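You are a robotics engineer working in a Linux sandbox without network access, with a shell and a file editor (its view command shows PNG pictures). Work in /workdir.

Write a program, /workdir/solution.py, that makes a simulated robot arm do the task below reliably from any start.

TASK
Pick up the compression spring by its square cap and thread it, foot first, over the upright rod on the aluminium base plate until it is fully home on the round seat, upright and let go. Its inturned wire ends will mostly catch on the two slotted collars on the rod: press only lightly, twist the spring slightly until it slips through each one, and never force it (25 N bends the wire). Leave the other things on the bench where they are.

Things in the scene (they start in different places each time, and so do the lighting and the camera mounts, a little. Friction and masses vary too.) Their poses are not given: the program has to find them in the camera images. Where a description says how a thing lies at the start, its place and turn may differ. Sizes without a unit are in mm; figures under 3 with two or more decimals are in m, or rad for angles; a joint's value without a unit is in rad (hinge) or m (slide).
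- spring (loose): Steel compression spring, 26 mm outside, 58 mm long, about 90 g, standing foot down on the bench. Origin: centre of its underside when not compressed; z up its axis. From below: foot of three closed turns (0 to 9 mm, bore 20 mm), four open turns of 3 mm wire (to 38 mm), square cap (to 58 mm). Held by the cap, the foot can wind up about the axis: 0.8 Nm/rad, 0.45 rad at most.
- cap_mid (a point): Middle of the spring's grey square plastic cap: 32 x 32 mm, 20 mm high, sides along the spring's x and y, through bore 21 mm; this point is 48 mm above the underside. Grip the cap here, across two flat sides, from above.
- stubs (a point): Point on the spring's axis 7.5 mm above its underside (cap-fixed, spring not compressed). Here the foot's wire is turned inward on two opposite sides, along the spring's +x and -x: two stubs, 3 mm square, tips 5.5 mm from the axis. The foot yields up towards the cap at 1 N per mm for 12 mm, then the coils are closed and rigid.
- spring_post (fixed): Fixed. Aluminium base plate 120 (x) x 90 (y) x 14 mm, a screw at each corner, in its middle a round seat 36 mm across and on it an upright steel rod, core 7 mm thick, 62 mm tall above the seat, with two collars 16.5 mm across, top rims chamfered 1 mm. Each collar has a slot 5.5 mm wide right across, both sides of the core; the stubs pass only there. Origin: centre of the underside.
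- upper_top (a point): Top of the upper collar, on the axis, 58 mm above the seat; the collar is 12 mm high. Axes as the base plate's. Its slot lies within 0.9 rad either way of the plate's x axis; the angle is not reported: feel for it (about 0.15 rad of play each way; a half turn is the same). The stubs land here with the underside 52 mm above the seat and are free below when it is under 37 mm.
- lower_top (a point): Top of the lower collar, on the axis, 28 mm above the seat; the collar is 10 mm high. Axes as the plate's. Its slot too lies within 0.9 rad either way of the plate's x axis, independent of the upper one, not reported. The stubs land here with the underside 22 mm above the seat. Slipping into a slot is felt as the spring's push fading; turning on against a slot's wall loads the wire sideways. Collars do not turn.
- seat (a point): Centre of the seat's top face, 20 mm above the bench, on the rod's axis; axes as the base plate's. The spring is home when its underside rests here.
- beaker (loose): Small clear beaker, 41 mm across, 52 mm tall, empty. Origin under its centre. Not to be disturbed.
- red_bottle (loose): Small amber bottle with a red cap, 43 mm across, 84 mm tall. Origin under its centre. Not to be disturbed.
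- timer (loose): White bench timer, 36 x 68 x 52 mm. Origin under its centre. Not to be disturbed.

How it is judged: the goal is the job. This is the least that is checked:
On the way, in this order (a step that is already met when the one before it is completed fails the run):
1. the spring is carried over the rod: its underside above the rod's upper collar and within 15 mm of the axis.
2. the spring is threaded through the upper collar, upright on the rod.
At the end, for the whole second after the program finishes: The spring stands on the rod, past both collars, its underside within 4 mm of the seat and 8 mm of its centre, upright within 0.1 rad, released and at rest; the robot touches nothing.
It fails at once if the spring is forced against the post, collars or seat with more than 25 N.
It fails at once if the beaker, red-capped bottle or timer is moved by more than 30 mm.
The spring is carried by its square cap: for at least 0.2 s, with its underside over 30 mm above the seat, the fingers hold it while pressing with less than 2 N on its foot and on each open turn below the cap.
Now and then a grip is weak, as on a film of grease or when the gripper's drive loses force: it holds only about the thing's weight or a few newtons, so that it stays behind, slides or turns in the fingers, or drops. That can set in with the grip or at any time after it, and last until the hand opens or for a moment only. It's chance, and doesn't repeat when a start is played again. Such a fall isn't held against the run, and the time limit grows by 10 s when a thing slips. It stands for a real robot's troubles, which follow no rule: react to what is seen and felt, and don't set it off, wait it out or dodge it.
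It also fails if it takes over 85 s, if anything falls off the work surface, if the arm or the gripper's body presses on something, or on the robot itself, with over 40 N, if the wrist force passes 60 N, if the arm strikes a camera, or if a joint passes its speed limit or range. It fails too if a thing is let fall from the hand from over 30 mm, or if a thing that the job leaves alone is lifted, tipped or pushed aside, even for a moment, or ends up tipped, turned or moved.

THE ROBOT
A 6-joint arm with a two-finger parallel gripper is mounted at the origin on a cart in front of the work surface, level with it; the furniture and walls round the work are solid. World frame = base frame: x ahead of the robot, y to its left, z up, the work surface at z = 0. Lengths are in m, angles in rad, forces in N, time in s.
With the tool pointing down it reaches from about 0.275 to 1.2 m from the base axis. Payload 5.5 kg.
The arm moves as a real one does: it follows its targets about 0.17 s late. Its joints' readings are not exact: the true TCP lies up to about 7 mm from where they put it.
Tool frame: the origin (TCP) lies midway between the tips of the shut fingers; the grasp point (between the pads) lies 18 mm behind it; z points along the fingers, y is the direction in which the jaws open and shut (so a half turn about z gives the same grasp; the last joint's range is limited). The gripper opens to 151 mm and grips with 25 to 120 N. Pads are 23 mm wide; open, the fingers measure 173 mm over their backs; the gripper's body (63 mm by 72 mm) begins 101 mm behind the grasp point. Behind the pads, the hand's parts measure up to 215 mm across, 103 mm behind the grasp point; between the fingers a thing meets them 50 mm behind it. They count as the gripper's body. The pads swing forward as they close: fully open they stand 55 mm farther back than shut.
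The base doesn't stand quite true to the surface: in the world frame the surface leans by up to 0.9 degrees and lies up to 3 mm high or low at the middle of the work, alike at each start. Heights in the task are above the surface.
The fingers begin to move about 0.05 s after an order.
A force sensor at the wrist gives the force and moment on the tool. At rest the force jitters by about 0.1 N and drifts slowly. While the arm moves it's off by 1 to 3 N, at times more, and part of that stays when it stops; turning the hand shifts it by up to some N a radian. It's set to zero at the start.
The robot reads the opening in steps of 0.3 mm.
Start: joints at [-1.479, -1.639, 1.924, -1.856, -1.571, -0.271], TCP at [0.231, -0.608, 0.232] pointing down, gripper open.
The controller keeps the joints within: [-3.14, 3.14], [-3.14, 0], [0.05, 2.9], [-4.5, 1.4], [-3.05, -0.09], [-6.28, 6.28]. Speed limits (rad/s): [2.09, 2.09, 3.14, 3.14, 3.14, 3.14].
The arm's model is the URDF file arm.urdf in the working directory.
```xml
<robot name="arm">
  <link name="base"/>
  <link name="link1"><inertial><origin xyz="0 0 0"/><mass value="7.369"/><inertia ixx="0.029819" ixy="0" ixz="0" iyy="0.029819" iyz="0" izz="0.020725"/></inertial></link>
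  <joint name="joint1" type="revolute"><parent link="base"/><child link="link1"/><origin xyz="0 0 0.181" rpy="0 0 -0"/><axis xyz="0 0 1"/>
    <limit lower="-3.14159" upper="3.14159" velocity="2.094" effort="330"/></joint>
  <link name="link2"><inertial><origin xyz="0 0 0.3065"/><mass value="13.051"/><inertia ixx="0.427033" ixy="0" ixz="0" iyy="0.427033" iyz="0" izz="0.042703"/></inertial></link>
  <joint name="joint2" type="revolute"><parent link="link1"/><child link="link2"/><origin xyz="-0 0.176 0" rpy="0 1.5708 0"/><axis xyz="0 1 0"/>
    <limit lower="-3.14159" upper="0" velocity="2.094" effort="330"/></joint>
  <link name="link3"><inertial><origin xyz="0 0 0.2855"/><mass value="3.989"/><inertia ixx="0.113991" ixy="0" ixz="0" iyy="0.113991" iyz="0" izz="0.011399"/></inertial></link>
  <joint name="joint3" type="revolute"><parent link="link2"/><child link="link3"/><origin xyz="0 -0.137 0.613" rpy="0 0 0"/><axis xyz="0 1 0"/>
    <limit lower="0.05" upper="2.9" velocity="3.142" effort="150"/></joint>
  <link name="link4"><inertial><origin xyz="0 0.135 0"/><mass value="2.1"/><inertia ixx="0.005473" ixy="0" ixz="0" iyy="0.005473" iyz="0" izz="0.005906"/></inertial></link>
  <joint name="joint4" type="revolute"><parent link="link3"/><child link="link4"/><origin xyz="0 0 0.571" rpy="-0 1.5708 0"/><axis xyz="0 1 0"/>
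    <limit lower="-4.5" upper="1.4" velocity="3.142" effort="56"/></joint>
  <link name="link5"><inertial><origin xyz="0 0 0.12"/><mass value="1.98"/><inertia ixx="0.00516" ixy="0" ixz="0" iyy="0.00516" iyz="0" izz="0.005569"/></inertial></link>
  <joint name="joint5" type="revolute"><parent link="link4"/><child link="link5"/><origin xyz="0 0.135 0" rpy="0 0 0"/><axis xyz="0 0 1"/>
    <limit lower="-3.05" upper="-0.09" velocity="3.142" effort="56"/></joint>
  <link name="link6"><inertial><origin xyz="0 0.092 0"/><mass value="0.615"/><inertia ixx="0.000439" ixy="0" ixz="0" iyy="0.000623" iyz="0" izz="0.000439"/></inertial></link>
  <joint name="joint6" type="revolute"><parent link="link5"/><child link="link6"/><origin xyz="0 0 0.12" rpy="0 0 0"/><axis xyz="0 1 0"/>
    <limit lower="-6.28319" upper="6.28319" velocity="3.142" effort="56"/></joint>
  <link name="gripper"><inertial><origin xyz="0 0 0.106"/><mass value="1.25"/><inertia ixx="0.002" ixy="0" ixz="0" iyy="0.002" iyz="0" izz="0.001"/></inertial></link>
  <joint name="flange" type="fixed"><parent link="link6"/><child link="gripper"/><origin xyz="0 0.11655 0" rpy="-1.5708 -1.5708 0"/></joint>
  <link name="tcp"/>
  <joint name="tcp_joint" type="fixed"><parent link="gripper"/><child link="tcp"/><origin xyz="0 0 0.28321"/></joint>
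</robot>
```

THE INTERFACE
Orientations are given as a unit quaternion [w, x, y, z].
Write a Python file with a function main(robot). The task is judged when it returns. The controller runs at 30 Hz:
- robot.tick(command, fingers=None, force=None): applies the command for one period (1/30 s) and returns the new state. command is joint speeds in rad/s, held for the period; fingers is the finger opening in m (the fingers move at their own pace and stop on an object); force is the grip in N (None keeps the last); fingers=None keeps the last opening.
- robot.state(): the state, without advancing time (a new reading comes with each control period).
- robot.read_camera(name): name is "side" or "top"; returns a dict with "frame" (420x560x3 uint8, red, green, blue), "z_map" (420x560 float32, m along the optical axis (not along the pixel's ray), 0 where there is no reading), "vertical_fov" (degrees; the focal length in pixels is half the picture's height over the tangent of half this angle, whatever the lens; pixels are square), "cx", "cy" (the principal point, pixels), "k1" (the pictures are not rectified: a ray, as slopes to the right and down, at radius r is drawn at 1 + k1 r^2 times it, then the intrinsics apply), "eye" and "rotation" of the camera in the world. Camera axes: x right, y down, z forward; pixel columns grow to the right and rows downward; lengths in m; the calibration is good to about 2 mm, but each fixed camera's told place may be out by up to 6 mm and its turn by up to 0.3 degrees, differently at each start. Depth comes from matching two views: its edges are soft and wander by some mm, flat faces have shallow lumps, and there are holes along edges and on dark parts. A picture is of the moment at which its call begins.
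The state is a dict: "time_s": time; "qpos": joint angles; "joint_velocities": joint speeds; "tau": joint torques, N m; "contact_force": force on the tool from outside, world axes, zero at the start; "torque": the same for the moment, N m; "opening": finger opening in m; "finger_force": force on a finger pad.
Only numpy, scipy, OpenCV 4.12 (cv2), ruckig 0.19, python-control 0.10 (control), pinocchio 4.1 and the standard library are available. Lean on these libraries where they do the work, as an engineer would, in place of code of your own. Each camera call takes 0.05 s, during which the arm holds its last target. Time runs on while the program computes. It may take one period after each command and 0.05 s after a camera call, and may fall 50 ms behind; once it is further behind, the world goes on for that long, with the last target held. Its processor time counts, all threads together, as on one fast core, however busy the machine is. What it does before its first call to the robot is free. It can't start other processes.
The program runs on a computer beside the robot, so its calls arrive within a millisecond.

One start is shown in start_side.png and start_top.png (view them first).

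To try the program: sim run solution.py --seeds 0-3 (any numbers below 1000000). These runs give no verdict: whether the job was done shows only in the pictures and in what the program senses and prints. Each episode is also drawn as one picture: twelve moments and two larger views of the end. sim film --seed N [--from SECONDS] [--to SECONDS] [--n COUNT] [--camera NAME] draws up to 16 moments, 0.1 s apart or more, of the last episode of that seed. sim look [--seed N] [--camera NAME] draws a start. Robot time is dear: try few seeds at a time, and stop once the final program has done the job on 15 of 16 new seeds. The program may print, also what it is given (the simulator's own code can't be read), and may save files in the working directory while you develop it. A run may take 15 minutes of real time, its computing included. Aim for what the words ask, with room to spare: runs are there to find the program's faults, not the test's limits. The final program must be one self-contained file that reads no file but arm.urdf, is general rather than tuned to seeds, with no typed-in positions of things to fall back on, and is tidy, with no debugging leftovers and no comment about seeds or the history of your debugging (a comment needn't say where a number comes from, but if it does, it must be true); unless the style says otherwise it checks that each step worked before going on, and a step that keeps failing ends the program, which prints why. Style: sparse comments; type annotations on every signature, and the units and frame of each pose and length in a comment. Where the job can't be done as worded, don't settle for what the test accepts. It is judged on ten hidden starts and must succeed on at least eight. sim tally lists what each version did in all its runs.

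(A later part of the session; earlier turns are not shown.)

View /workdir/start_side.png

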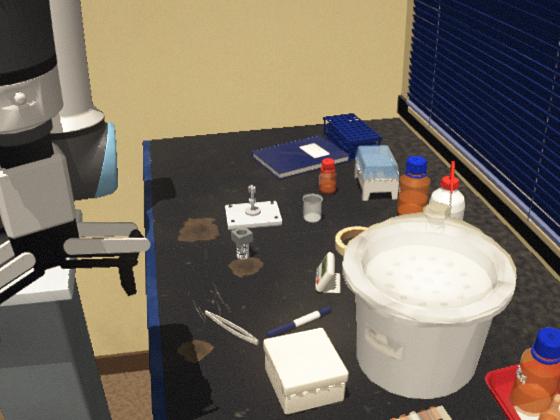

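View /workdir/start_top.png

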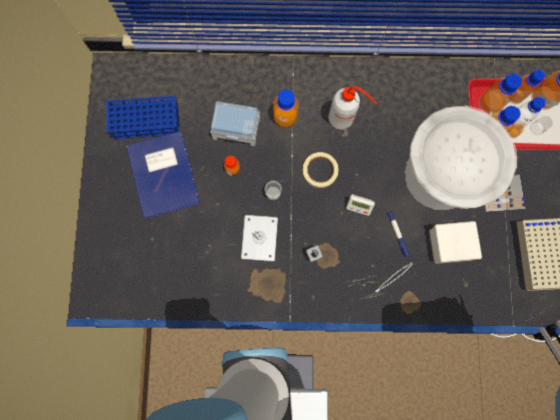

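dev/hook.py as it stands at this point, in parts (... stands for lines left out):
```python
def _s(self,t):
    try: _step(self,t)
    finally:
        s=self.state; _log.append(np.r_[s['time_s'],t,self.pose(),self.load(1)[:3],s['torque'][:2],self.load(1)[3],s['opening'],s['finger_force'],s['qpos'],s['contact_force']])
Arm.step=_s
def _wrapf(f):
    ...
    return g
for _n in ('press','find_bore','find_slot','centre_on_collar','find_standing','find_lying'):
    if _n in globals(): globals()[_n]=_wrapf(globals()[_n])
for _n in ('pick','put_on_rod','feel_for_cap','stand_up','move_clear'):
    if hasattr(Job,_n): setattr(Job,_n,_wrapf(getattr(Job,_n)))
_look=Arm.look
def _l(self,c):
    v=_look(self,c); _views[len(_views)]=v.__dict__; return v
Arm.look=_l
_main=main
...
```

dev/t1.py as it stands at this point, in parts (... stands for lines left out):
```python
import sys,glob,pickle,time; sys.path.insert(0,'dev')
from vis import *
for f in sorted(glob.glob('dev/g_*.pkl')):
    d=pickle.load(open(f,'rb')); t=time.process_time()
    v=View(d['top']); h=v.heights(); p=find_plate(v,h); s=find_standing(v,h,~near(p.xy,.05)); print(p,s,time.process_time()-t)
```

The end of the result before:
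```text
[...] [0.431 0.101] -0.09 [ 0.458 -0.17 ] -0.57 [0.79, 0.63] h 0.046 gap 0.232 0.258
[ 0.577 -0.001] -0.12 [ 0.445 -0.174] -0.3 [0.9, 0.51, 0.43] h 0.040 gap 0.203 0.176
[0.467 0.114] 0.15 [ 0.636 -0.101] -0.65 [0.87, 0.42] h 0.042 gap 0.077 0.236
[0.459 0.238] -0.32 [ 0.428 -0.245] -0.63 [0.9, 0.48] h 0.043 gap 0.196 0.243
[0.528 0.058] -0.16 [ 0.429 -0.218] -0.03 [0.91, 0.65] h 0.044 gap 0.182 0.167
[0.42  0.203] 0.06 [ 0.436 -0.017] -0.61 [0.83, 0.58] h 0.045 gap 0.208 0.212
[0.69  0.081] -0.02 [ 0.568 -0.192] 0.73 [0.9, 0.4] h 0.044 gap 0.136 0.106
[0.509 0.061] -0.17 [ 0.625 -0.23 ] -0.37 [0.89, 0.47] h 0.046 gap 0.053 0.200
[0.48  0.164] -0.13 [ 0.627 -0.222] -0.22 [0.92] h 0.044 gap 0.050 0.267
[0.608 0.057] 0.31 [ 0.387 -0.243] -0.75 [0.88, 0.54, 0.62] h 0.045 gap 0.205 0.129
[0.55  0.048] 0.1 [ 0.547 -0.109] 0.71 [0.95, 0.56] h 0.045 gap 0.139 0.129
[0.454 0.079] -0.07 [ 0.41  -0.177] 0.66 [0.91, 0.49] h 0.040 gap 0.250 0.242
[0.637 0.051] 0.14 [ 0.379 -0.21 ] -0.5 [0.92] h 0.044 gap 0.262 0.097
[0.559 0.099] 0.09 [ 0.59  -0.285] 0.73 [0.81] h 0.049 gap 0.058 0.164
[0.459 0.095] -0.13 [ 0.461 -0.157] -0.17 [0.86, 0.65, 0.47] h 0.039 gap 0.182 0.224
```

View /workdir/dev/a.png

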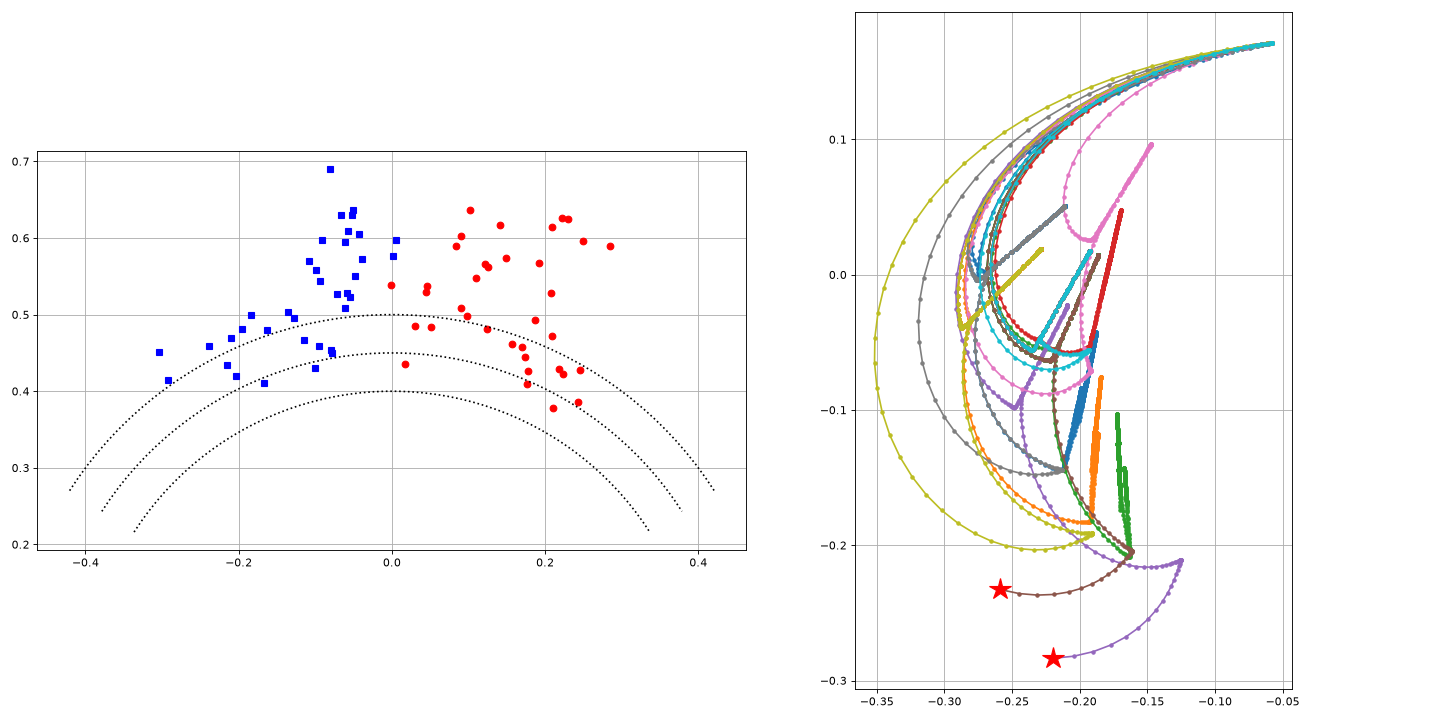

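```bash
cd /workdir; cat > solution.py <<'E'
"""Thread a compression spring over a rod with two slotted collars.

The top camera finds the parts, pinching the cap ties the camera to the hand, and the rest is felt.
Lengths are in m, angles in rad, forces in N and times in s. "World" is the robot's base frame.
"""
from __future__ import annotations

from collections import deque
from dataclasses import dataclass
from typing import Any, Iterable

import cv2
import numpy as np
import pinocchio as pin
from ruckig import InputParameter, Ruckig, Synchronization, Trajectory
from scipy import ndimage, optimize, special
from scipy.spatial.transform import Rotation

Array = np.ndarray

CAP_HALF, CAP_HEIGHT, CAP_BORE, COIL_RADIUS = 0.016, 0.020, 0.0105, 0.013  # m, spring frame
CAP_MID, SPRING_LENGTH = 0.048, 0.058  # m above the spring's underside
STIFFNESS = 1000.0  # N/m along the spring
PLATE_HALF, SCREWS = np.array([0.060, 0.045]), np.array([0.048, 0.033])  # m, plate frame
PLATE_TOP, SEAT_TOP, ROD_TOP = 0.014, 0.020, 0.082  # m above the bench
RIM, UPPER, LOWER, HOME = 0.058, 0.052, 0.022, 0.0  # m, underside above the seat where it can land

MAP_LOW, MAP_HIGH, CELL = np.array([0.28, -0.70]), np.array([1.00, 0.60]), 0.002  # m, world xy

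DT = 1 / 30
SPEED_LIMITS = 0.8 * np.array([2.09, 2.09, 3.14, 3.14, 3.14, 3.14])  # rad/s
KEEP_OUT = 0.48  # m from the base axis; well inside it the elbow swings back into the furniture
LEVER = 0.32  # m from the wrist sensor to the spring's foot
WIDE, ROOMY, AJAR, SHUT = 0.082, 0.062, 0.046, 0.020  # m, openings; shut still clears the collars
LIGHT_GRIP, FIRM_GRIP, PRESS = 25.0, 60.0, 5.0  # N
GRIP_Z = CAP_MID - 0.016  # m, TCP above the underside of an upright spring in the hand
LYING_GRIP_Z = 0.017  # m, TCP above the surface on which a spring lies
CARRY_Z = GRIP_Z + 0.105  # m, world TCP height at which the foot clears the rod and its neighbours
TURNING_ROOM = 0.080  # m, free radius in which the open fingers can turn round the spring


class Failure(Exception):
    """A step did not work, and trying again will not help."""


class Setback(Exception):
    """A step did not work, but can be tried again."""


class Slip(Setback):
    """The spring slides in the fingers."""


# ---------------------------------------------------------------- geometry


def turn(angle: float) -> Array:
    return np.array([[np.cos(angle), -np.sin(angle)], [np.sin(angle), np.cos(angle)]])


def heading(angle: float) -> Array:
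    return np.array([np.cos(angle), np.sin(angle)])


def wrap(angle: float, period: float) -> float:
    return (angle + period / 2) % period - period / 2


def grid(low: Array, high: Array, step: float) -> Array:
    """Points of a plane raster; rows run along the first coordinate, columns along the second."""
    axes = [np.arange(a, b + step / 2, step) for a, b in zip(low, high)]
    return np.stack(np.meshgrid(*axes, indexing="ij"), -1)


def box_distance(points: Array, half: Array | float) -> Array:
    """How far (m) plane points lie outside a centred box, negative inside."""
    outside = np.abs(points) - half
    return np.maximum(outside[..., 0], outside[..., 1])


MAP = grid(MAP_LOW, MAP_HIGH, CELL)


def near(xy: Array, radius: float) -> Array:
    """Mask of the MAP cells within radius (m) of world xy (m)."""
    return np.hypot(MAP[..., 0] - xy[0], MAP[..., 1] - xy[1]) < radius


@dataclass
class Pose:
    """A part as the top camera sees it. A spring's place is that of its cap."""

    xy: Array  # m, world
    yaw: float  # rad about world z; from foot to cap for a lying spring
    support: float = 0.0  # m above the bench of the surface it rests on
    lying: bool = False


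# ---------------------------------------------------------------- vision


class View:
    """A few averaged pictures from one camera, with its geometry."""

    def __init__(self, shots: list[dict[str, Any]]) -> None:
        first = shots[0]
        self.grey = np.mean([s["frame"] for s in shots], axis=(0, 3), dtype=np.float32)
        depths = np.array([s["z_map"] for s in shots])
        self.depth = depths.sum(0) / np.maximum((depths > 0).sum(0), 1)
        self.eye = np.asarray(first["eye"], float)  # m, world
        self.axes = Rotation.from_quat(np.roll(first["rotation"], -1)).as_matrix()
        self.focal = self.grey.shape[0] / 2 / np.tan(np.radians(first["vertical_fov"]) / 2)
        self.centre = np.array([first["cx"], first["cy"]])
        self.k1 = first["k1"]
        self.heights = self.map_heights()

    def project(self, xy: Array, z: float) -> Array:
        """Pixels (column, row) of world points (m)."""
        p = (xy - self.eye[:2]) @ self.axes[:2] + (z - self.eye[2]) * self.axes[2]
        slope = p[..., :2] / p[..., 2:]
        return self.centre + self.focal * slope * (1 + self.k1 * (slope**2).sum(-1, keepdims=True))

    def rays(self, pixels: Array) -> Array:
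        """World directions, of unit depth, through pixels (column, row)."""
        slope = drawn = (pixels - self.centre) / self.focal
        for _ in range(3):
            slope = drawn / (1 + self.k1 * (slope**2).sum(-1, keepdims=True))
        return slope @ self.axes.T[:2] + self.axes[:, 2]

    def hit(self, pixels: Array, z: float) -> Array:
        """World xy (m) that pixels (column, row) show at world height z (m)."""
        rays = self.rays(pixels)
        return self.eye[:2] + rays[..., :2] * (z - self.eye[2]) / rays[..., 2:]

    def disc(self, xy: Array, z: float, radius: float) -> Array:
        """Pixels (column, row) that show a level disc of radius (m) about a world point (m)."""
        middle = np.rint(self.project(xy, z))
        pixels = grid(middle - 25, middle + 25, 1).reshape(-1, 2).astype(int)
        seen = np.all((pixels >= 0) & (pixels < self.grey.shape[::-1]), axis=1)
        return pixels[seen & (np.linalg.norm(self.hit(pixels, z) - xy, axis=1) < radius)]

    def plan(self, image: Array, xy: Array, z: float) -> Array:
        """An image from this camera resampled on a world raster xy at world height z (m)."""
        return cv2.remap(image, self.project(xy, z).astype(np.float32), None, cv2.INTER_LINEAR)

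    def map_heights(self) -> Array:
        """Height (m) above the bench of each cell of MAP, zero where nothing is seen."""
        rows, cols = np.nonzero(self.depth > 0)
        points = self.eye + self.rays(np.stack([cols, rows], -1)) * self.depth[rows, cols, None]
        points = points[np.all((points[:, :2] > MAP_LOW) & (points[:, :2] < MAP_HIGH), axis=1)]
        terms = np.c_[points[:, :2], np.ones(len(points))]
        bench = np.zeros(3)
        for band in (0.03, 0.012, 0.007):
            flat = np.flatnonzero(np.abs(points[:, 2] - terms @ bench) < band)[::10]
            bench = np.linalg.lstsq(terms[flat], points[flat, 2], rcond=None)[0]
        heights = np.zeros(MAP.shape[:2], np.float32)
        cells = np.rint((points[:, :2] - MAP_LOW) / CELL).astype(int)
        np.maximum.at(heights, tuple(cells.T), (points[:, 2] - terms @ bench).astype(np.float32))
        return cv2.morphologyEx(heights, cv2.MORPH_CLOSE, np.ones((3, 3), np.uint8))


def screw_centre(view: View, guess: Array) -> Array | None:
    """World xy (m) of the dark screw head on the plate near world xy guess (m)."""
    centre = guess
    for reach in (0.006, 0.005, 0.005):
        xy = grid(centre - reach, centre + reach, 0.0005)
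        patch = view.plan(view.grey, xy, PLATE_TOP)
        bright = np.percentile(patch, 80)
        if patch.min() >= 0.85 * bright:
            return None
        weight = np.maximum(0.75 * bright + 0.25 * patch.min() - patch, 0)
        centre = np.tensordot(weight, xy, 2) / weight.sum()
    return centre


def find_plate(view: View) -> Pose:
    """The base plate: a low bright rectangle of the right size, centred by its four screws."""
    plan = view.plan(view.grey, MAP, PLATE_TOP)
    dark, bright = np.percentile(plan, [40, 99])
    signs = np.array([[1, 1], [1, -1], [-1, -1], [-1, 1]])
    for share in (0.6, 0.75, 0.45, 0.3):
        mask = (plan > dark + share * (bright - dark)).astype(np.uint8)
        for outline in cv2.findContours(mask, cv2.RETR_EXTERNAL, cv2.CHAIN_APPROX_SIMPLE)[0]:
            corners = MAP_LOW + CELL * cv2.boxPoints(cv2.minAreaRect(outline))[:, ::-1]
            short, long = sorted(np.diff(corners[:3], axis=0), key=np.linalg.norm)
            if np.abs(np.linalg.norm([long, short], axis=1) - 2 * PLATE_HALF).max() > 0.010:
                continue
            middle, yaw = corners.mean(0), wrap(np.arctan2(long[1], long[0]), np.pi)
            screws = [screw_centre(view, middle + turn(yaw) @ (s * SCREWS)) for s in signs]
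            if all(s is not None for s in screws) and np.median(view.heights[near(middle, 0.04)]) < 0.035:
                along = signs[:, 0] @ np.array(screws)
                return Pose(np.mean(screws, axis=0), np.arctan2(along[1], along[0]))
    raise Failure("the base plate is not in sight")


def cover(distance: Array) -> Array:
    """How much of a pixel a shape covers, from the pixel's distance (m) outside it."""
    return special.expit(-distance / 0.0007)


def standing_faces(local: Array) -> list[Array]:
    """Outline, then parts, of an upright cap; local is xy (m, cap frame) at its top, middle and base."""
    inside = cover(box_distance(local, CAP_HALF))
    bore = cover(np.linalg.norm(local, axis=-1) - CAP_BORE)
    x_wall = cover(np.abs(local[0, :, 1]) - np.abs(local[0, :, 0]))
    walls = inside.max(0) - inside[0]
    return [inside.max(0), bore[0], bore.min(0), walls, walls * x_wall]


def lying_faces(local: Array) -> list[Array]:
    """Outline, then parts, of a lying spring; local is xy (m, from the cap's middle, x from foot
    to cap) at the heights of its top, middle and base."""
    cap = cover(box_distance(local, np.array([CAP_HEIGHT / 2, CAP_HALF])))
    half = (SPRING_LENGTH - CAP_HEIGHT) / 2
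    coils = cover(box_distance(local[1] + [CAP_MID - half, 0], np.array([half, COIL_RADIUS])))
    return [np.minimum(cap.max(0) + coils, 1), cap[0], cap.max(0) - cap[0]]


def fit_spring(view: View, pixels: Array, behind: Array, guesses: list[Pose]) -> tuple[Pose, float]:
    """Fit the spring to pixels (column, row), in front of the shades behind, from the best of
    guesses. Each face gets a shade of its own. Also returns the share of variance explained."""
    first = guesses[0]
    faces = lying_faces if first.lying else standing_faces
    base, top = (0.0, 2 * CAP_HALF) if first.lying else (SPRING_LENGTH - CAP_HEIGHT, SPRING_LENGTH)
    levels = np.array([view.hit(pixels, first.support + z) for z in np.linspace(top, base, 3)])
    shades = view.grey[pixels[:, 1], pixels[:, 0]]

    def misfit(p: Array) -> Array:
        parts = faces((levels - first.xy - p[:2] / 1000) @ turn(p[2]))
        terms = np.column_stack([(1 - parts[0]) * behind, *parts])
        gram = terms.T @ terms + 0.02 * np.eye(terms.shape[1])
        return terms @ np.linalg.solve(gram, terms.T @ shades) - shades

    start = min((np.r_[1000 * (g.xy - first.xy), g.yaw] for g in guesses), key=lambda p: np.sum(misfit(p) ** 2))
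    fit = optimize.least_squares(misfit, start, loss="soft_l1", f_scale=8.0, x_scale=[1, 1, 0.1], max_nfev=25)
    pose = Pose(first.xy + fit.x[:2] / 1000, fit.x[2], first.support, first.lying)
    return pose, 1 - np.var(fit.fun) / np.var(shades)


def find_standing(view: View, allowed: Array) -> Pose | None:
    """The spring standing on the bench, within the allowed cells of MAP."""
    patch = grid(np.full(2, -0.026), np.full(2, 0.026), CELL)
    plan = np.pad(view.plan(view.grey, MAP, SPRING_LENGTH), len(patch) // 2, mode="edge")
    bore = cover(np.linalg.norm(patch, axis=-1) - CAP_BORE)
    yaws = np.arange(8) * np.pi / 16
    tops = [(cover(box_distance(patch @ turn(yaw), CAP_HALF)) - 0.6 * bore).astype(np.float32) for yaw in yaws]
    score = np.max([cv2.matchTemplate(plan, top, cv2.TM_CCOEFF_NORMED) for top in tops], axis=0)
    tallest = ndimage.maximum_filter(view.heights, 15)
    score[~allowed | (tallest < 0.030) | (tallest > 0.085)] = -1
    peaks = np.argwhere((score == ndimage.maximum_filter(score, 15)) & (score > 0.5))
    found, best = None, 1.3
    for cell in sorted(map(tuple, peaks), key=lambda cell: -score[cell])[:3]:
        pixels = view.disc(MAP[cell], SPRING_LENGTH, 0.028)
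        pose, explained = fit_spring(view, pixels, np.ones(len(pixels)), [Pose(MAP[cell], yaw) for yaw in yaws])
        if explained + score[cell] > best:
            found, best = pose, explained + score[cell]
    return found


class Bench:
    """Everything but the spring, as the top camera saw it at the start. Places are world xy (m)."""

    def __init__(self, view: View, plate: Pose, spring: Pose) -> None:
        self.plate = plate
        hole = np.zeros(view.grey.shape, np.uint8)
        for z in (0.0, SPRING_LENGTH):
            hole[tuple(view.disc(spring.xy, z, 0.028).T[::-1])] = 1
        self.picture = cv2.inpaint(view.grey.astype(np.uint8), hole, 3, cv2.INPAINT_TELEA).astype(np.float32)
        self.heights = np.where(near(spring.xy, 0.036), 0, ndimage.median_filter(view.heights, 3))
        self.heights[self.on_plate(MAP)] = PLATE_TOP
        self.heights[near(plate.xy, 0.010)] = ROD_TOP
        blocked = (ndimage.gaussian_filter(self.heights, 2) > 0.017) | self.on_plate(MAP)
        self.room = CELL * ndimage.distance_transform_edt(~blocked)
        plan = view.plan(self.picture, MAP, 0.0)
        self.bare = ndimage.maximum_filter(plan, 21) < 1.7 * np.median(plan[~blocked])

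    def on_plate(self, xy: Array) -> Array:
        return box_distance((xy - self.plate.xy) @ turn(self.plate.yaw), PLATE_HALF) < 0

    def room_at(self, xy: Array) -> float:
        """Distance (m) to the nearest other thing."""
        return self.room[near(xy, 2 * CELL)].min(initial=1.0)

    def clear_spot(self, xy: Array) -> Array:
        """The nearest bare place in easy reach with room all round."""
        radius, bearing = np.hypot(MAP[..., 0], MAP[..., 1]), np.arctan2(MAP[..., 1], MAP[..., 0])
        spots = MAP[self.bare & (self.room > TURNING_ROOM + 0.035) & (radius > KEEP_OUT) & (np.abs(bearing) < 0.55)]
        if not len(spots):
            raise Failure("there is no clear place for the spring on the bench")
        return spots[np.argmin(np.linalg.norm(spots - xy, axis=1))]

    def finger_room(self, spring: Pose, yaw: float, opening: float) -> float:
        """Clearance (m) of fingers with that opening (m) and yaw round the spring's cap."""
        things = MAP[self.heights > spring.support + 0.020]
        return box_distance((things - spring.xy) @ turn(yaw), np.array([0.012, opening / 2 + 0.011])).min()

    def lean_room(self, xy: Array, yaw: float) -> float:
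        """Clearance (m) of a hand at xy whose wrist leans 45 degrees towards yaw."""
        along, across = np.moveaxis((MAP - xy) @ turn(yaw), -1, 0)
        under = (along > 0) & (along < 0.45) & (np.abs(across) < 0.07 + 0.4 * along) & (self.heights > 0.020)
        from_base = np.linalg.norm(xy + 0.28 * heading(yaw)) - KEEP_OUT
        return np.min(along[under] - 0.06 - self.heights[under], initial=from_base)

    def find_fallen(self, view: View) -> Pose:
        """The spring, standing or lying, wherever the picture has changed and the height has grown."""
        change = ndimage.gaussian_filter(view.plan(np.abs(view.grey - self.picture), MAP, 0.025), 6)
        grown = ndimage.gaussian_filter(view.heights - self.heights, 3) > 0.010
        change[~ndimage.maximum_filter(grown, 9)] = 0
        if change.max() < 8:
            raise Failure("the spring is not in sight")
        xy = MAP[np.unravel_index(change.argmax(), change.shape)]
        support = PLATE_TOP if self.on_plate(xy) else 0.0
        pixels = view.disc(xy, 0.025, 0.050)
        behind = self.picture[pixels[:, 1], pixels[:, 0]] / 100
        places = grid(xy - 0.015, xy + 0.015, 0.005).reshape(-1, 2)
        families = [[Pose(p, yaw, support) for p in places for yaw in np.arange(4) * np.pi / 8]]
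        for side in np.arange(4) * np.pi / 2:
            yaws = side + np.arange(4) * np.pi / 8
            families.append([Pose(p + 0.019 * heading(yaw), yaw, support, True) for p in places for yaw in yaws])
        return max((fit_spring(view, pixels, behind, guesses) for guesses in families), key=lambda f: f[1])[0]


# ---------------------------------------------------------------- motion


def hand(xy: Array, z: float, yaw: float, lean: Array | tuple[float, float] = (0.0, 0.0)) -> Array:
    """A hand pose: the TCP (m, world as the joints report it), the heading of the tool's x axis
    when it points down (rad), and a lean from there (rad, towards the world xy of the wrist)."""
    return np.array([*xy, z, yaw, *lean])


def shift(xy: Array | tuple[float, float] = (0.0, 0.0), z: float = 0.0, yaw: float = 0.0) -> Array:
    """A change of hand pose (m and rad, world)."""
    return hand(np.asarray(xy), z, yaw)


class Arm:
    """Motion in hand poses, the gripper, and the wrist load."""

    def __init__(self, robot: Any) -> None:
        self.model = pin.buildModelFromUrdf("arm.urdf")
        self.data = self.model.createData()
        self.tool = self.model.getFrameId("tcp")
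        self.robot = robot
        self.state = robot.state()
        self.joints = np.array(self.state["qpos"])
        start = self.tcp()
        x_axis = self.data.oMf[self.tool].rotation[:, 0]
        self.target = hand(start[:2], start[2], np.arctan2(x_axis[1], x_axis[0]))
        self.fingers, self.grip, self.holding = WIDE, LIGHT_GRIP, False
        self.loads = deque([np.zeros(4)], maxlen=6)
        self.zero = np.zeros(4)

    def tcp(self) -> Array:
        """The measured TCP (m, world)."""
        pin.framesForwardKinematics(self.model, self.data, np.asarray(self.state["qpos"]))
        return self.data.oMf[self.tool].translation.copy()

    def load(self, samples: int = 2) -> Array:
        """World force x, y, z (N) and moment about z (N m) on the spring's foot since the last tare.

        The side force is taken from the wrist moments, which are far steadier than the forces.
        """
        return np.mean(list(self.loads)[-samples:], axis=0) - self.zero

    def tare(self) -> None:
        self.wait(0.5)
        self.zero = np.mean(self.loads, axis=0)

    def step(self, target: Array) -> None:
        """Command a hand pose for one control period."""
        goal = pin.exp3(np.array([-target[5], target[4], 0.0])) @ pin.rpy.rpyToMatrix(np.pi, 0.0, target[3])
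        joints = self.joints.copy()
        for _ in range(2):
            jacobian = pin.computeFrameJacobian(self.model, self.data, joints, self.tool, pin.LOCAL_WORLD_ALIGNED)
            frame = pin.updateFramePlacement(self.model, self.data, self.tool)
            error = np.r_[target[:3] - frame.translation, pin.log3(goal @ frame.rotation.T)]
            joints += np.linalg.solve(jacobian, error)
        if np.any((joints < self.model.lowerPositionLimit + 0.05) | (joints > self.model.upperPositionLimit - 0.05)):
            raise Failure("the hand cannot reach there")
        speeds = (joints - self.joints) / DT
        speeds /= max(1.0, np.max(np.abs(speeds) / SPEED_LIMITS))
        self.joints += speeds * DT
        self.target = np.array(target)
        self.state = self.robot.tick(speeds, fingers=self.fingers, force=self.grip)
        force, moment = self.state["contact_force"], self.state["torque"]
        self.loads.append(np.array([-moment[1] / LEVER, moment[0] / LEVER, force[2], moment[2]]))
        if self.holding and self.state["opening"] < SHUT + 0.002:
            self.holding = False
            raise Setback("the spring has left the fingers")

    def wait(self, seconds: float) -> None:
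        for _ in range(round(seconds / DT)):
            self.step(self.target)

    def move(self, goal: Array, speed: float = 0.6) -> None:
        """Go to a hand pose at up to speed (m/s): straight, or on an arc where that would pass
        near the base. Backs off from anything met on the way."""
        ends = np.array([self.target, goal])
        arc = np.linalg.norm(np.linspace(*ends[:, :2], 20), axis=1).min() < KEEP_OUT
        if arc:
            ends[:, :2] = np.c_[np.hypot(ends[:, 0], ends[:, 1]), 0.6 * np.arctan2(ends[:, 1], ends[:, 0])]
        plan, path = InputParameter(6), Trajectory(6)
        plan.current_position, plan.target_position = ends.tolist()
        plan.max_velocity = [speed] * 3 + [1.8, 0.8, 0.8]
        plan.max_acceleration = [0.9 if self.holding else 1.5] * 3 + [6.0, 2.5, 2.5]
        plan.max_jerk = [10.0] * 3 + [40.0, 15.0, 15.0]
        plan.synchronization = Synchronization.Phase
        Ruckig(6).calculate(plan, path)
        trail = deque([self.target], maxlen=10)
        for t in np.arange(DT, path.duration + DT, DT):
            pose = np.array(path.at_time(min(t, path.duration))[0])
            if arc:
                pose[:2] = pose[0] * heading(pose[1] / 0.6)
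            self.step(pose)
            trail.append(pose)
            if np.linalg.norm(self.state["contact_force"]) > 16.0:
                self.target = trail[0]
                self.wait(0.4)
                raise Setback("the hand met something on its way")

    def move_z(self, z: float, speed: float = 0.6) -> None:
        """Go straight up or down to the world TCP height z (m) at up to speed (m/s)."""
        self.move(self.target + shift(z=z - self.target[2]), speed)

    def nearest_yaw(self, yaw: float) -> float:
        """Of the yaws that give the same grasp, the nearest that keeps the last joint well in range."""
        present = np.clip(self.target[3], -1.0, 1.0)
        return present + wrap(yaw - present, np.pi)

    def open(self, width: float) -> None:
        """Open the fingers to width (m)."""
        self.holding, self.fingers = False, width
        for _ in range(60):
            self.wait(DT)
            if self.state["opening"] > width - 0.002:
                return
        raise Failure("the fingers do not open")

    def close(self, grip: float) -> bool:
        """Close with grip (N); True if the fingers stop on something as wide as the spring."""
        self.fingers, self.grip = SHUT, grip
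        openings: deque[float] = deque(maxlen=6)
        for _ in range(45):
            self.wait(DT)
            openings.append(self.state["opening"])
            if len(openings) == 6 and np.ptp(openings) < 0.0005:
                break
        return openings[-1] > SHUT + 0.003

    def hold(self) -> None:
        """Take a firm grip across the cap's flats."""
        for _ in range(3):
            if not self.close(FIRM_GRIP) or not 0.028 < self.state["opening"] < 0.034:
                break
            if self.state["finger_force"] > FIRM_GRIP / 2:
                self.holding = True
                return
            self.open(AJAR)
        self.open(ROOMY)
        raise Setback("no firm grip on the cap")

    def look(self) -> View:
        return View([self.robot.read_camera("top") for _ in range(3)])


# ---------------------------------------------------------------- touch


def beyond(value: Array | float, band: float) -> Array:
    """The part of a value, or of a vector's length, that exceeds band."""
    return value * max(0.0, 1 - band / max(np.linalg.norm(value), 1e-9))


def give(arm: Arm, band: float = 0.4) -> Array:
    """One period's change of hand pose that yields to side force over band (N) and to twist."""
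    load = arm.load()
    return DT * shift(0.0006 * beyond(load[:2], band), yaw=2.5 * beyond(load[3], 0.04))


def set_down(arm: Arm, z: float) -> None:
    """Lower the spring until it touches, which should be near world TCP height z (m), and let go."""
    arm.move_z(z + 0.012, 0.15)
    arm.tare()
    while arm.load()[2] < 1.5 and arm.target[2] > z - 0.010:
        arm.step(arm.target + shift(z=-0.018 * DT))
    arm.target[2] = arm.tcp()[2] + 0.001
    arm.wait(0.1)
    arm.open(ROOMY)


def press(arm: Arm, floor: float, speed: float = 0.018) -> float:
    """Lower the spring at speed (m/s) until it bears on something with PRESS, but not below the
    world TCP height floor (m). Returns the world TCP height (m) at which it just touches."""
    bearing, free_z = 0, arm.tcp()[2]
    for _ in range(round(10 / DT)):
        load, z = arm.load(3), arm.tcp()[2]
        side = np.linalg.norm(load[:2])
        bearing = bearing + 1 if load[2] > PRESS - 1.0 else 0
        if bearing >= 8:
            return z + load[2] / STIFFNESS
        if load[2] < 1.4 + 0.3 * side:
            free_z = z
        if free_z - z > 0.008 or z < floor:
            raise Slip("the spring does not push back as it should")
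        rate = np.clip(1 - load[2] / PRESS, -1, 1) * (speed if load[2] < 1.4 else 0.013)
        arm.step(arm.target + give(arm) + shift(z=-rate * DT * np.clip(2 - side / 3, 0, 1)))
    raise Setback("the spring is jammed sideways")


def fades(arm: Arm, motion: Iterable[Array], band: float) -> bool:
    """Follow changes of hand pose, yielding to side force over band (N); True as soon as the
    spring's push fades, False if it never does or the wire gets loaded."""
    pushes = deque([arm.load(6)[2]], maxlen=15)
    for change in motion:
        arm.step(arm.target + change + give(arm, band))
        load = arm.load()
        pushes.append(load[2])
        if load[2] < max(0.5 * max(pushes), 1.0):
            return True
        if np.linalg.norm(load[:2]) > 9.0 or abs(load[3]) > 0.13:
            return False
    return False


def find_bore(arm: Arm) -> None:
    """With the foot on the upper collar's rim, slide it in a spiral until it drops over."""
    pitch, reach, speed = 0.0025, 0.008, 0.008  # m, m, m/s
    angles = np.sqrt(4 * np.pi / pitch * np.arange(0, np.pi * reach**2 / pitch, speed * DT))
    spiral = [shift(pitch * a / (2 * np.pi) * heading(a)) for a in angles]
    found = fades(arm, np.diff(spiral, axis=0), band=2.5)
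    arm.target[:2] = arm.tcp()[:2]
    if not found:
        raise Setback("the foot does not go over the rod")


def find_slot(arm: Arm, direction: float) -> bool:
    """With the stubs on a collar, twist by up to a good half turn until they slip into its slot."""
    change = 0.55 * DT
    return fades(arm, [shift(yaw=direction * change)] * round((np.pi + 0.3) / change), band=0.8)


def centre_on_collar(arm: Arm, touch_z: float) -> None:
    """Lift the stubs off the collar they touch at world TCP height touch_z (m), and centre the
    foot round it by feeling for its sides."""
    arm.move_z(touch_z + 0.001)
    for _ in range(6):
        arm.step(arm.target + give(arm))
    for axis in np.eye(2):
        start, walls = arm.target.copy(), []
        for direction in (axis, -axis):
            arm.target = start.copy()
            while arm.load()[:2] @ direction > -1.2:
                if (arm.target - start)[:2] @ direction > 0.008:
                    arm.target = start
                    raise Setback("the foot is not round a collar")
                arm.step(arm.target + shift(direction * 0.006 * DT))
            walls.append((arm.tcp() - start[:3])[:2] @ axis)
        arm.target = start + shift(axis * np.mean(walls))
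        arm.wait(0.2)


# ---------------------------------------------------------------- the job


class Job:
    """The steps of the task. A place that the camera sees becomes a TCP place by adding offset."""

    def __init__(self, robot: Any) -> None:
        self.arm = Arm(robot)
        self.parking = self.arm.target.copy()
        view = self.arm.look()
        self.plate = find_plate(view)
        self.spring = find_standing(view, ~near(self.plate.xy, 0.05))
        if self.spring is None:
            raise Failure("the spring is not in sight")
        self.bench = Bench(view, self.plate, self.spring)
        self.offset = np.zeros(2)  # m, world xy
        self.rod = self.plate.xy.copy()  # m, world TCP xy over the rod
        self.seat_z = GRIP_Z + SEAT_TOP  # m, world TCP height that holds the spring home
        self.on_rod = False

    def survey(self) -> View:
        """Take the empty hand out of the way and look from above."""
        self.arm.move_z(max(self.arm.target[2], CARRY_Z - 0.02))
        self.arm.move(self.parking)
        return self.arm.look()

    def reach(self, goal: Array, opening: float) -> None:
        """Bring the fingers, with that opening (m), down on a hand pose from above."""
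        arm = self.arm
        arm.fingers = opening
        arm.move(hand(goal[:2], CARRY_Z, goal[3]))
        arm.move(hand(goal[:2], CARRY_Z, goal[3], goal[4:]))
        arm.move_z(goal[2] + 0.035)
        arm.move(goal, 0.08)
        arm.wait(0.15)

    def put_clear(self, spring: Pose) -> Pose:
        """Put the spring, which is held as it rested in that pose, down in the open."""
        arm = self.arm
        xy, yaw = self.bench.clear_spot(spring.xy), spring.yaw
        if spring.lying:
            yaw = max(np.arange(-2.0, 2.0, 0.25), key=lambda yaw: min(self.bench.lean_room(xy, yaw), 0.1) - 0.01 * abs(yaw))
            if self.bench.lean_room(xy, yaw) < 0:
                raise Failure("there is no room to stand the spring up")
        arm.move_z(CARRY_Z)
        arm.move(hand(xy + self.offset, CARRY_Z, arm.target[3] + wrap(yaw - spring.yaw, 2 * np.pi)), 0.4)
        set_down(arm, LYING_GRIP_Z if spring.lying else GRIP_Z)
        arm.move_z(CARRY_Z if spring.lying else GRIP_Z)
        return Pose(xy, yaw, lying=spring.lying)

    def move_clear(self, spring: Pose) -> Pose:
        """Take the spring out of a tight place, across whichever flats leave more room."""
        yaws = [spring.yaw] if spring.lying else [spring.yaw, spring.yaw + np.pi / 2]
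        yaw = max(yaws, key=lambda yaw: self.bench.finger_room(spring, yaw, ROOMY))
        opening = ROOMY if self.bench.finger_room(spring, yaw, ROOMY) > 0.006 else AJAR
        if self.bench.finger_room(spring, yaw, opening) < 0:
            raise Failure("there is no room for the fingers round the spring")
        z = spring.support + (LYING_GRIP_Z if spring.lying else GRIP_Z)
        self.reach(hand(spring.xy + self.offset, z, wrap(yaw, np.pi)), opening)
        self.arm.hold()
        return self.put_clear(spring)

    def stand_up(self, spring: Pose) -> None:
        """Grip a lying spring at 45 degrees: a half turn of the hand then brings it upright."""
        arm = self.arm
        overlap = 0.007  # m by which the TCP passes the cap's middle towards the foot
        xy = spring.xy + self.offset - overlap * heading(spring.yaw)
        yaw = wrap(spring.yaw, np.pi)
        self.reach(hand(xy, LYING_GRIP_Z, yaw, np.pi / 4 * heading(spring.yaw)), ROOMY)
        arm.hold()
        arm.move_z(CAP_MID + 0.025)
        arm.move(arm.target + shift(yaw=-np.copysign(np.pi, yaw)))
        set_down(arm, CAP_MID - overlap)
        arm.move_z(CARRY_Z)
        self.spring = Pose(xy - self.offset, spring.yaw)
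        arm.move(hand(xy, CARRY_Z, arm.target[3]))

    def pick(self, spring: Pose) -> None:
        """Centre the spring under the hand by pinching it both ways, see where the camera then
        puts it, which gives the offset, and take hold."""
        arm = self.arm
        xy, yaw = spring.xy + self.offset, wrap(spring.yaw, np.pi / 2)
        self.reach(hand(xy, GRIP_Z, yaw - np.pi / 2), WIDE)
        for pinch in (yaw - np.pi / 2, yaw):
            arm.move(hand(xy, GRIP_Z, pinch))
            arm.wait(0.1)
            found = arm.close(LIGHT_GRIP)
            arm.open(WIDE)
            if not found:
                raise Setback("the fingers missed the cap")
        seen = find_standing(self.survey(), near(spring.xy, 0.025))
        if seen is None:
            raise Setback("the spring no longer stands where it was")
        self.offset = xy - seen.xy
        self.rod = self.plate.xy + self.offset
        self.reach(hand(xy, GRIP_Z, yaw), ROOMY)
        arm.hold()

    def fetch(self) -> None:
        """Get the spring, wherever and however it rests, upright into the hand."""
        spring, self.spring = self.spring or self.bench.find_fallen(self.survey()), None
        crowded = self.bench.room_at(spring.xy) < TURNING_ROOM
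        if crowded or (spring.lying and self.bench.lean_room(spring.xy, spring.yaw) < 0.02):
            spring = self.move_clear(spring)
        if spring.lying:
            self.stand_up(spring)
            spring, self.spring = self.spring, None
        self.pick(spring)

    def gauge_on_plate(self) -> None:
        """Stand the spring on the plate beside the seat, to learn its height and to prove the grip."""
        arm = self.arm
        expected = GRIP_Z + PLATE_TOP  # m, world TCP height
        arm.move_z(CARRY_Z)
        arm.move(hand(self.rod + 0.042 * heading(self.plate.yaw), CARRY_Z, self.plate.yaw), 0.4)
        arm.move_z(expected + 0.028, 0.2)
        for _ in range(3):
            arm.tare()
            try:
                touch_z = press(arm, expected - 0.016, 0.025)
                if abs(touch_z - expected) < 0.009:
                    self.seat_z = touch_z + SEAT_TOP - PLATE_TOP
                    return
                print("The spring has shifted in the fingers: gripping again.")
            except Slip:
                print("The grip is weak: gripping again.")
            arm.open(AJAR)
            arm.move_z(expected)
            arm.wait(0.2)
            arm.hold()
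            arm.move_z(expected + 0.006)
        raise Setback("the spring does not stand firmly on the plate")

    def bring_over_rod(self) -> None:
        """Hover over the rod, turned to one end of the range in which the slots lie."""
        arm = self.arm
        clear_z = self.seat_z + RIM + 0.018
        arm.move_z(clear_z)
        arm.move(hand(self.rod, clear_z, self.plate.yaw - 1.0), 0.2)
        arm.move_z(clear_z - 0.008)
        arm.tare()

    def thread(self, level: float) -> None:
        """Work the held spring, its underside at most level (m) above the seat, down to the seat."""
        arm = self.arm
        seat_z, centred_at, twist = self.seat_z, None, 0.0
        for _ in range(12):
            touch_z = press(arm, seat_z - 0.011)
            level = min([level] + [h for h in (UPPER, LOWER, HOME) if h > touch_z - seat_z - 0.003])
            if level == RIM:
                find_bore(arm)
                continue
            self.on_rod, seat_z = True, touch_z - level
            if abs(seat_z - self.seat_z) > 0.008:
                raise Slip("the spring has shifted in the fingers")
            if level == HOME:
                arm.move_z(touch_z - 0.0005)
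                arm.wait(0.2)
                return
            if centred_at != level:
                centre_on_collar(arm, touch_z)
                centred_at, self.rod = level, arm.target[:2].copy()
                twist = np.copysign(1.0, self.plate.yaw - arm.target[3])
            elif not find_slot(arm, twist):
                centred_at = None
        raise Setback("the stubs do not pass the collars")

    def feel_for_cap(self, levels: tuple[float, ...]) -> float | None:
        """Let go, and pinch over the rod where the cap would be for each of levels (m, underside
        above the seat). Returns the first level at which the spring is there."""
        arm = self.arm
        for level in levels:
            arm.open(AJAR + 0.008)
            arm.move(hand(self.rod, self.seat_z + level + 0.014, arm.target[3]), 0.1)
            arm.wait(0.15)
            if arm.close(LIGHT_GRIP):
                return level
        return None

    def take_hold(self) -> float:
        """From any state, hold the spring on or over the rod; returns its level (m above the seat)."""
        arm = self.arm
        at_rod = np.linalg.norm(arm.target[:2] - self.rod) < 0.015
        if arm.holding and not self.on_rod:
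            self.spring = self.put_clear(Pose(arm.target[:2] - self.offset, arm.target[3]))
        elif at_rod and (level := self.feel_for_cap((UPPER, LOWER, HOME))) is not None:
            self.on_rod = True
            arm.open(AJAR)
            arm.move_z(self.seat_z + level, 0.1)
            arm.wait(0.15)
            arm.hold()
            arm.move_z(self.seat_z + level + 0.003)
            arm.tare()
            return level
        self.on_rod = False
        self.fetch()
        self.gauge_on_plate()
        self.bring_over_rod()
        return RIM

    def run(self) -> None:
        for _ in range(5):
            try:
                self.thread(self.take_hold())
                if self.feel_for_cap((LOWER,)) is not None:
                    raise Setback("the spring still stands too high")
                self.arm.open(AJAR)
                self.arm.move_z(self.seat_z + ROD_TOP - 0.010)
                return
            except Setback as setback:
                print(f"Setback: {setback}.")
        raise Failure("the steps keep failing")


def main(robot: Any) -> None:
    try:
        Job(robot).run()
        print("The spring is home.")
    except Failure as failure:
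        print(f"Stopped: {failure}.")
E
python3 - <<'E'
s=open('dev/hook.py').read()
s=s.replace("t,self.pose(),","t[:5],self.tcp(),t[3:5],").replace("def _l(self,c):\n    v=_look(self,c)","def _l(self):\n    v=_look(self)")
s=s.replace("'move_clear')","'move_clear','put_clear','bring_over_rod')").replace("_look=Arm.look","Bench.find_fallen=_wrapf(Bench.find_fallen)\n_look=Arm.look").replace("[:90]","[:120].replace('np.float64','').replace('array','')")
open('dev/hook.py','w').write(s)
E
cat > dev/t3.py <<'E'
import sys,glob,pickle,time; sys.path.insert(0,'.')
from solution import *
import solution
import matplotlib; matplotlib.use('Agg'); import matplotlib.pyplot as plt
fig,ax=plt.subplots(3,4,figsize=(20,12)); ax=ax.ravel(); k=0
for f in sorted(glob.glob('dev/g_*.pkl')):
    d=pickle.load(open(f,'rb')); t=time.process_time()
    v=View(d['top'][:3]); p=find_plate(v); s=find_standing(v,~near(p.xy,.05)); b=Bench(v,p,s); t=time.process_time()-t
    c=b.clear_spot(s.xy); r=b.room_at(s.xy)
    print(s.xy.round(4),round(s.yaw,2),'room %.3f'%r,c.round(3),[round(b.finger_room(s,s.yaw+a,ROOMY),3) for a in(0,np.pi/2)],'lean %.2f'%max(b.lean_room(c,y) for y in np.arange(-2,2,.25)),'%.2f'%t)
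    if r<.08 and k<6:
        ax[k].imshow((v.plan(v.grey,MAP,0.02)+80*(b.room==0)-30*b.bare)[::-1,::-1],extent=[-.6,.7,.28,1]); ax[k].plot(-c[1],c[0],'r+'); k+=1
k=6
def mk(d): v=View.__new__(View); v.__dict__=d; v.heights=v.map_heights(); return v
for f in sorted(glob.glob('dev/drops/*.pkl')):
    V=pickle.load(open(f,'rb'))[2]
    if len(V)<3: continue
    v=mk(V[0]); p=find_plate(v); s=find_standing(v,~near(p.xy,.05)); b=Bench(v,p,s); w=mk(V[1]); t=time.process_time(); q=b.find_fallen(w); print(q,time.process_time()-t,b.lean_room(q.xy,q.yaw),b.room_at(q.xy))
    g=grid(q.xy-.07,q.xy+.07,.001); ax[k].imshow(w.plan(w.grey,g,.032 if q.lying else .058),extent=[-70,70,70,-70],cmap='gray'); h=heading(q.yaw)*-48; ax[k].plot([0,h[1]],[0,h[0]],'r.-'); k+=1
plt.tight_layout(); plt.savefig('dev/a.png',dpi=90)
E
OMP_NUM_THREADS=1 python3 dev/t3.py
```

View /workdir/dev/a.png

```text
[ 0.5735 -0.1483] 0.16 room 0.084 [ 0.56  -0.124] [np.float64(0.037), np.float64(0.067)] lean 0.05 0.22
[ 0.5287 -0.0449] 1.45 room 0.170 [ 0.528 -0.044] [np.float64(0.127), np.float64(0.116)] lean 0.09 0.20
[ 0.4844 -0.0515] 1.46 room 0.208 [ 0.484 -0.052] [np.float64(0.154), np.float64(0.125)] lean 0.13 0.20
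[ 0.4218 -0.2238] 0.45 room 0.158 [ 0.424 -0.226] [np.float64(0.097), np.float64(0.089)] lean 0.13 0.19
[ 0.508  -0.0899] 1.16 room 0.099 [ 0.506 -0.102] [np.float64(0.085), np.float64(0.109)] lean 0.07 0.20
[ 0.4268 -0.1776] 1.13 room 0.227 [ 0.444 -0.184] [np.float64(0.181), np.float64(0.169)] lean 0.17 0.20
[ 0.5957 -0.2497] 0.13 room 0.062 [ 0.546 -0.24 ] [np.float64(0.053), np.float64(0.023)] lean 0.12 0.20
[ 0.603  -0.0902] 0.63 room 0.088 [ 0.598 -0.114] [np.float64(0.05), np.float64(0.036)] lean 0.07 0.21
[0.5389 0.0009] -0.03 room 0.128 [0.538 0.   ] [np.float64(0.132), np.float64(0.117)] lean 0.14 0.22
[ 0.4812 -0.124 ] 0.28 room 0.135 [ 0.482 -0.124] [np.float64(0.088), np.float64(0.106)] lean 0.07 0.22
[ 0.6173 -0.1416] 1.36 room 0.088 [ 0.55  -0.178] [np.float64(0.004), np.float64(0.021)] lean 0.02 0.20
[ 0.6148 -0.209 ] 1.26 room 0.083 [ 0.596 -0.186] [np.float64(0.04), np.float64(0.051)] lean 0.09 0.20
[ 0.4923 -0.1867] 1.17 room 0.111 [ 0.492 -0.186] [np.float64(0.073), np.float64(0.103)] lean 0.10 0.21
[ 0.4718 -0.209 ] 1.35 room 0.142 [ 0.472 -0.21 ] [np.float64(0.1), np.float64(0.13)] lean 0.18 0.21
[ 0.589 -0.084] 0.26 room 0.101 [ 0.58 -0.09] [np.float64(0.083), np.float64(0.061)] lean 0.04 0.22
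[ 0.5616 -0.1251] 1.44 room 0.142 [ 0.562 -0.126] [np.float64(0.087), np.float64(0.088)] lean 0.11 0.23
[ 0.5286 -0.2079] 1.37 room 0.106 [ 0.522 -0.208] [np.float64(0.066), np.float64(0.096)] lean 0.13 0.21
[ 0.5664 -0.122 ] 1.19 room 0.098 [ 0.556 -0.134] [np.float64(0.07), np.float64(0.046)] lean 0.11 0.22
[ 0.5371 -0.0456] 1.05 room 0.164 [ 0.538 -0.046] [np.float64(0.097), np.float64(0.106)] lean 0.10 0.24
[ 0.4848 -0.0301] 0.64 room 0.088 [ 0.478 -0.054] [np.float64(0.111), np.float64(0.111)] lean 0.12 0.25
[ 0.4978 -0.0982] 0.46 room 0.212 [ 0.498 -0.098] [np.float64(0.161), np.float64(0.178)] lean 0.13 0.23
[ 0.4582 -0.1699] 1.0 room 0.218 [ 0.458 -0.17 ] [np.float64(0.171), np.float64(0.162)] lean 0.18 0.25
[ 0.4446 -0.1738] 1.27 room 0.148 [ 0.448 -0.174] [np.float64(0.157), np.float64(0.153)] lean 0.06 0.25
[ 0.6359 -0.1014] 0.92 room 0.059 [ 0.584 -0.126] [np.float64(0.049), np.float64(0.019)] lean 0.03 0.24
[ 0.4283 -0.245 ] 0.94 room 0.190 [ 0.428 -0.246] [np.float64(0.121), np.float64(0.151)] lean 0.16 0.26
[ 0.4291 -0.2182] -0.03 room 0.176 [ 0.43  -0.218] [np.float64(0.16), np.float64(0.13)] lean 0.11 0.24
[ 0.4361 -0.017 ] 0.96 room 0.173 [ 0.48  -0.016] [np.float64(0.124), np.float64(0.122)] lean 0.13 0.23
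[ 0.5678 -0.1915] 0.73 room 0.130 [ 0.568 -0.192] [np.float64(0.092), np.float64(0.122)] lean 0.11 0.23
[ 0.6246 -0.2301] 1.2 room 0.048 [ 0.564 -0.212] [np.float64(0.01), np.float64(0.04)] lean 0.06 0.25
[ 0.6267 -0.2217] 1.35 room 0.043 [ 0.57  -0.182] [np.float64(0.003), np.float64(0.024)] lean 0.11 0.20
[ 0.3865 -0.2425] 0.82 room 0.198 [ 0.41 -0.25] [np.float64(0.12), np.float64(0.144)] lean 0.08 0.21
[ 0.5472 -0.1095] 0.71 room 0.108 [ 0.548 -0.114] [np.float64(0.084), np.float64(0.092)] lean 0.06 0.20
[ 0.4096 -0.177 ] 0.66 room 0.210 [ 0.44  -0.192] [np.float64(0.171), np.float64(0.153)] lean 0.16 0.22
[ 0.3786 -0.2104] 1.07 room 0.256 [ 0.418 -0.236] [np.float64(0.171), np.float64(0.201)] lean 0.12 0.21
[ 0.5902 -0.2853] 0.73 room 0.052 [ 0.53  -0.286] [np.float64(0.005), np.float64(0.014)] lean 0.14 0.21
[ 0.4615 -0.157 ] 1.4 room 0.176 [ 0.462 -0.156] [np.float64(0.12), np.float64(0.15)] lean 0.15 0.22
Pose(xy=array([ 0.57279393, -0.14893842]), yaw=np.float64(0.11674183884172158), support=0.0, lying=False) 0.26054188900000064 -0.05580442153180899 0.08440379138403677
Pose(xy=array([ 0.43235248, -0.20773765]), yaw=np.float64(4.5311261401283565), support=0.0, lying=True) 0.2552424350000013 -0.038231689289165205 0.1533883959105121
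Pose(xy=array([ 0.42589456, -0.17634206]), yaw=np.float64(1.0892648729312362), support=0.0, lying=False) 0.2514523060000009 0.08019561886894977 0.22917242417009948
Pose(xy=array([ 0.50841547, -0.08034107]), yaw=np.float64(4.3570331711099), support=0.0, lying=True) 0.25364481400000116 0.055222113054312905 0.09108238029388561
```

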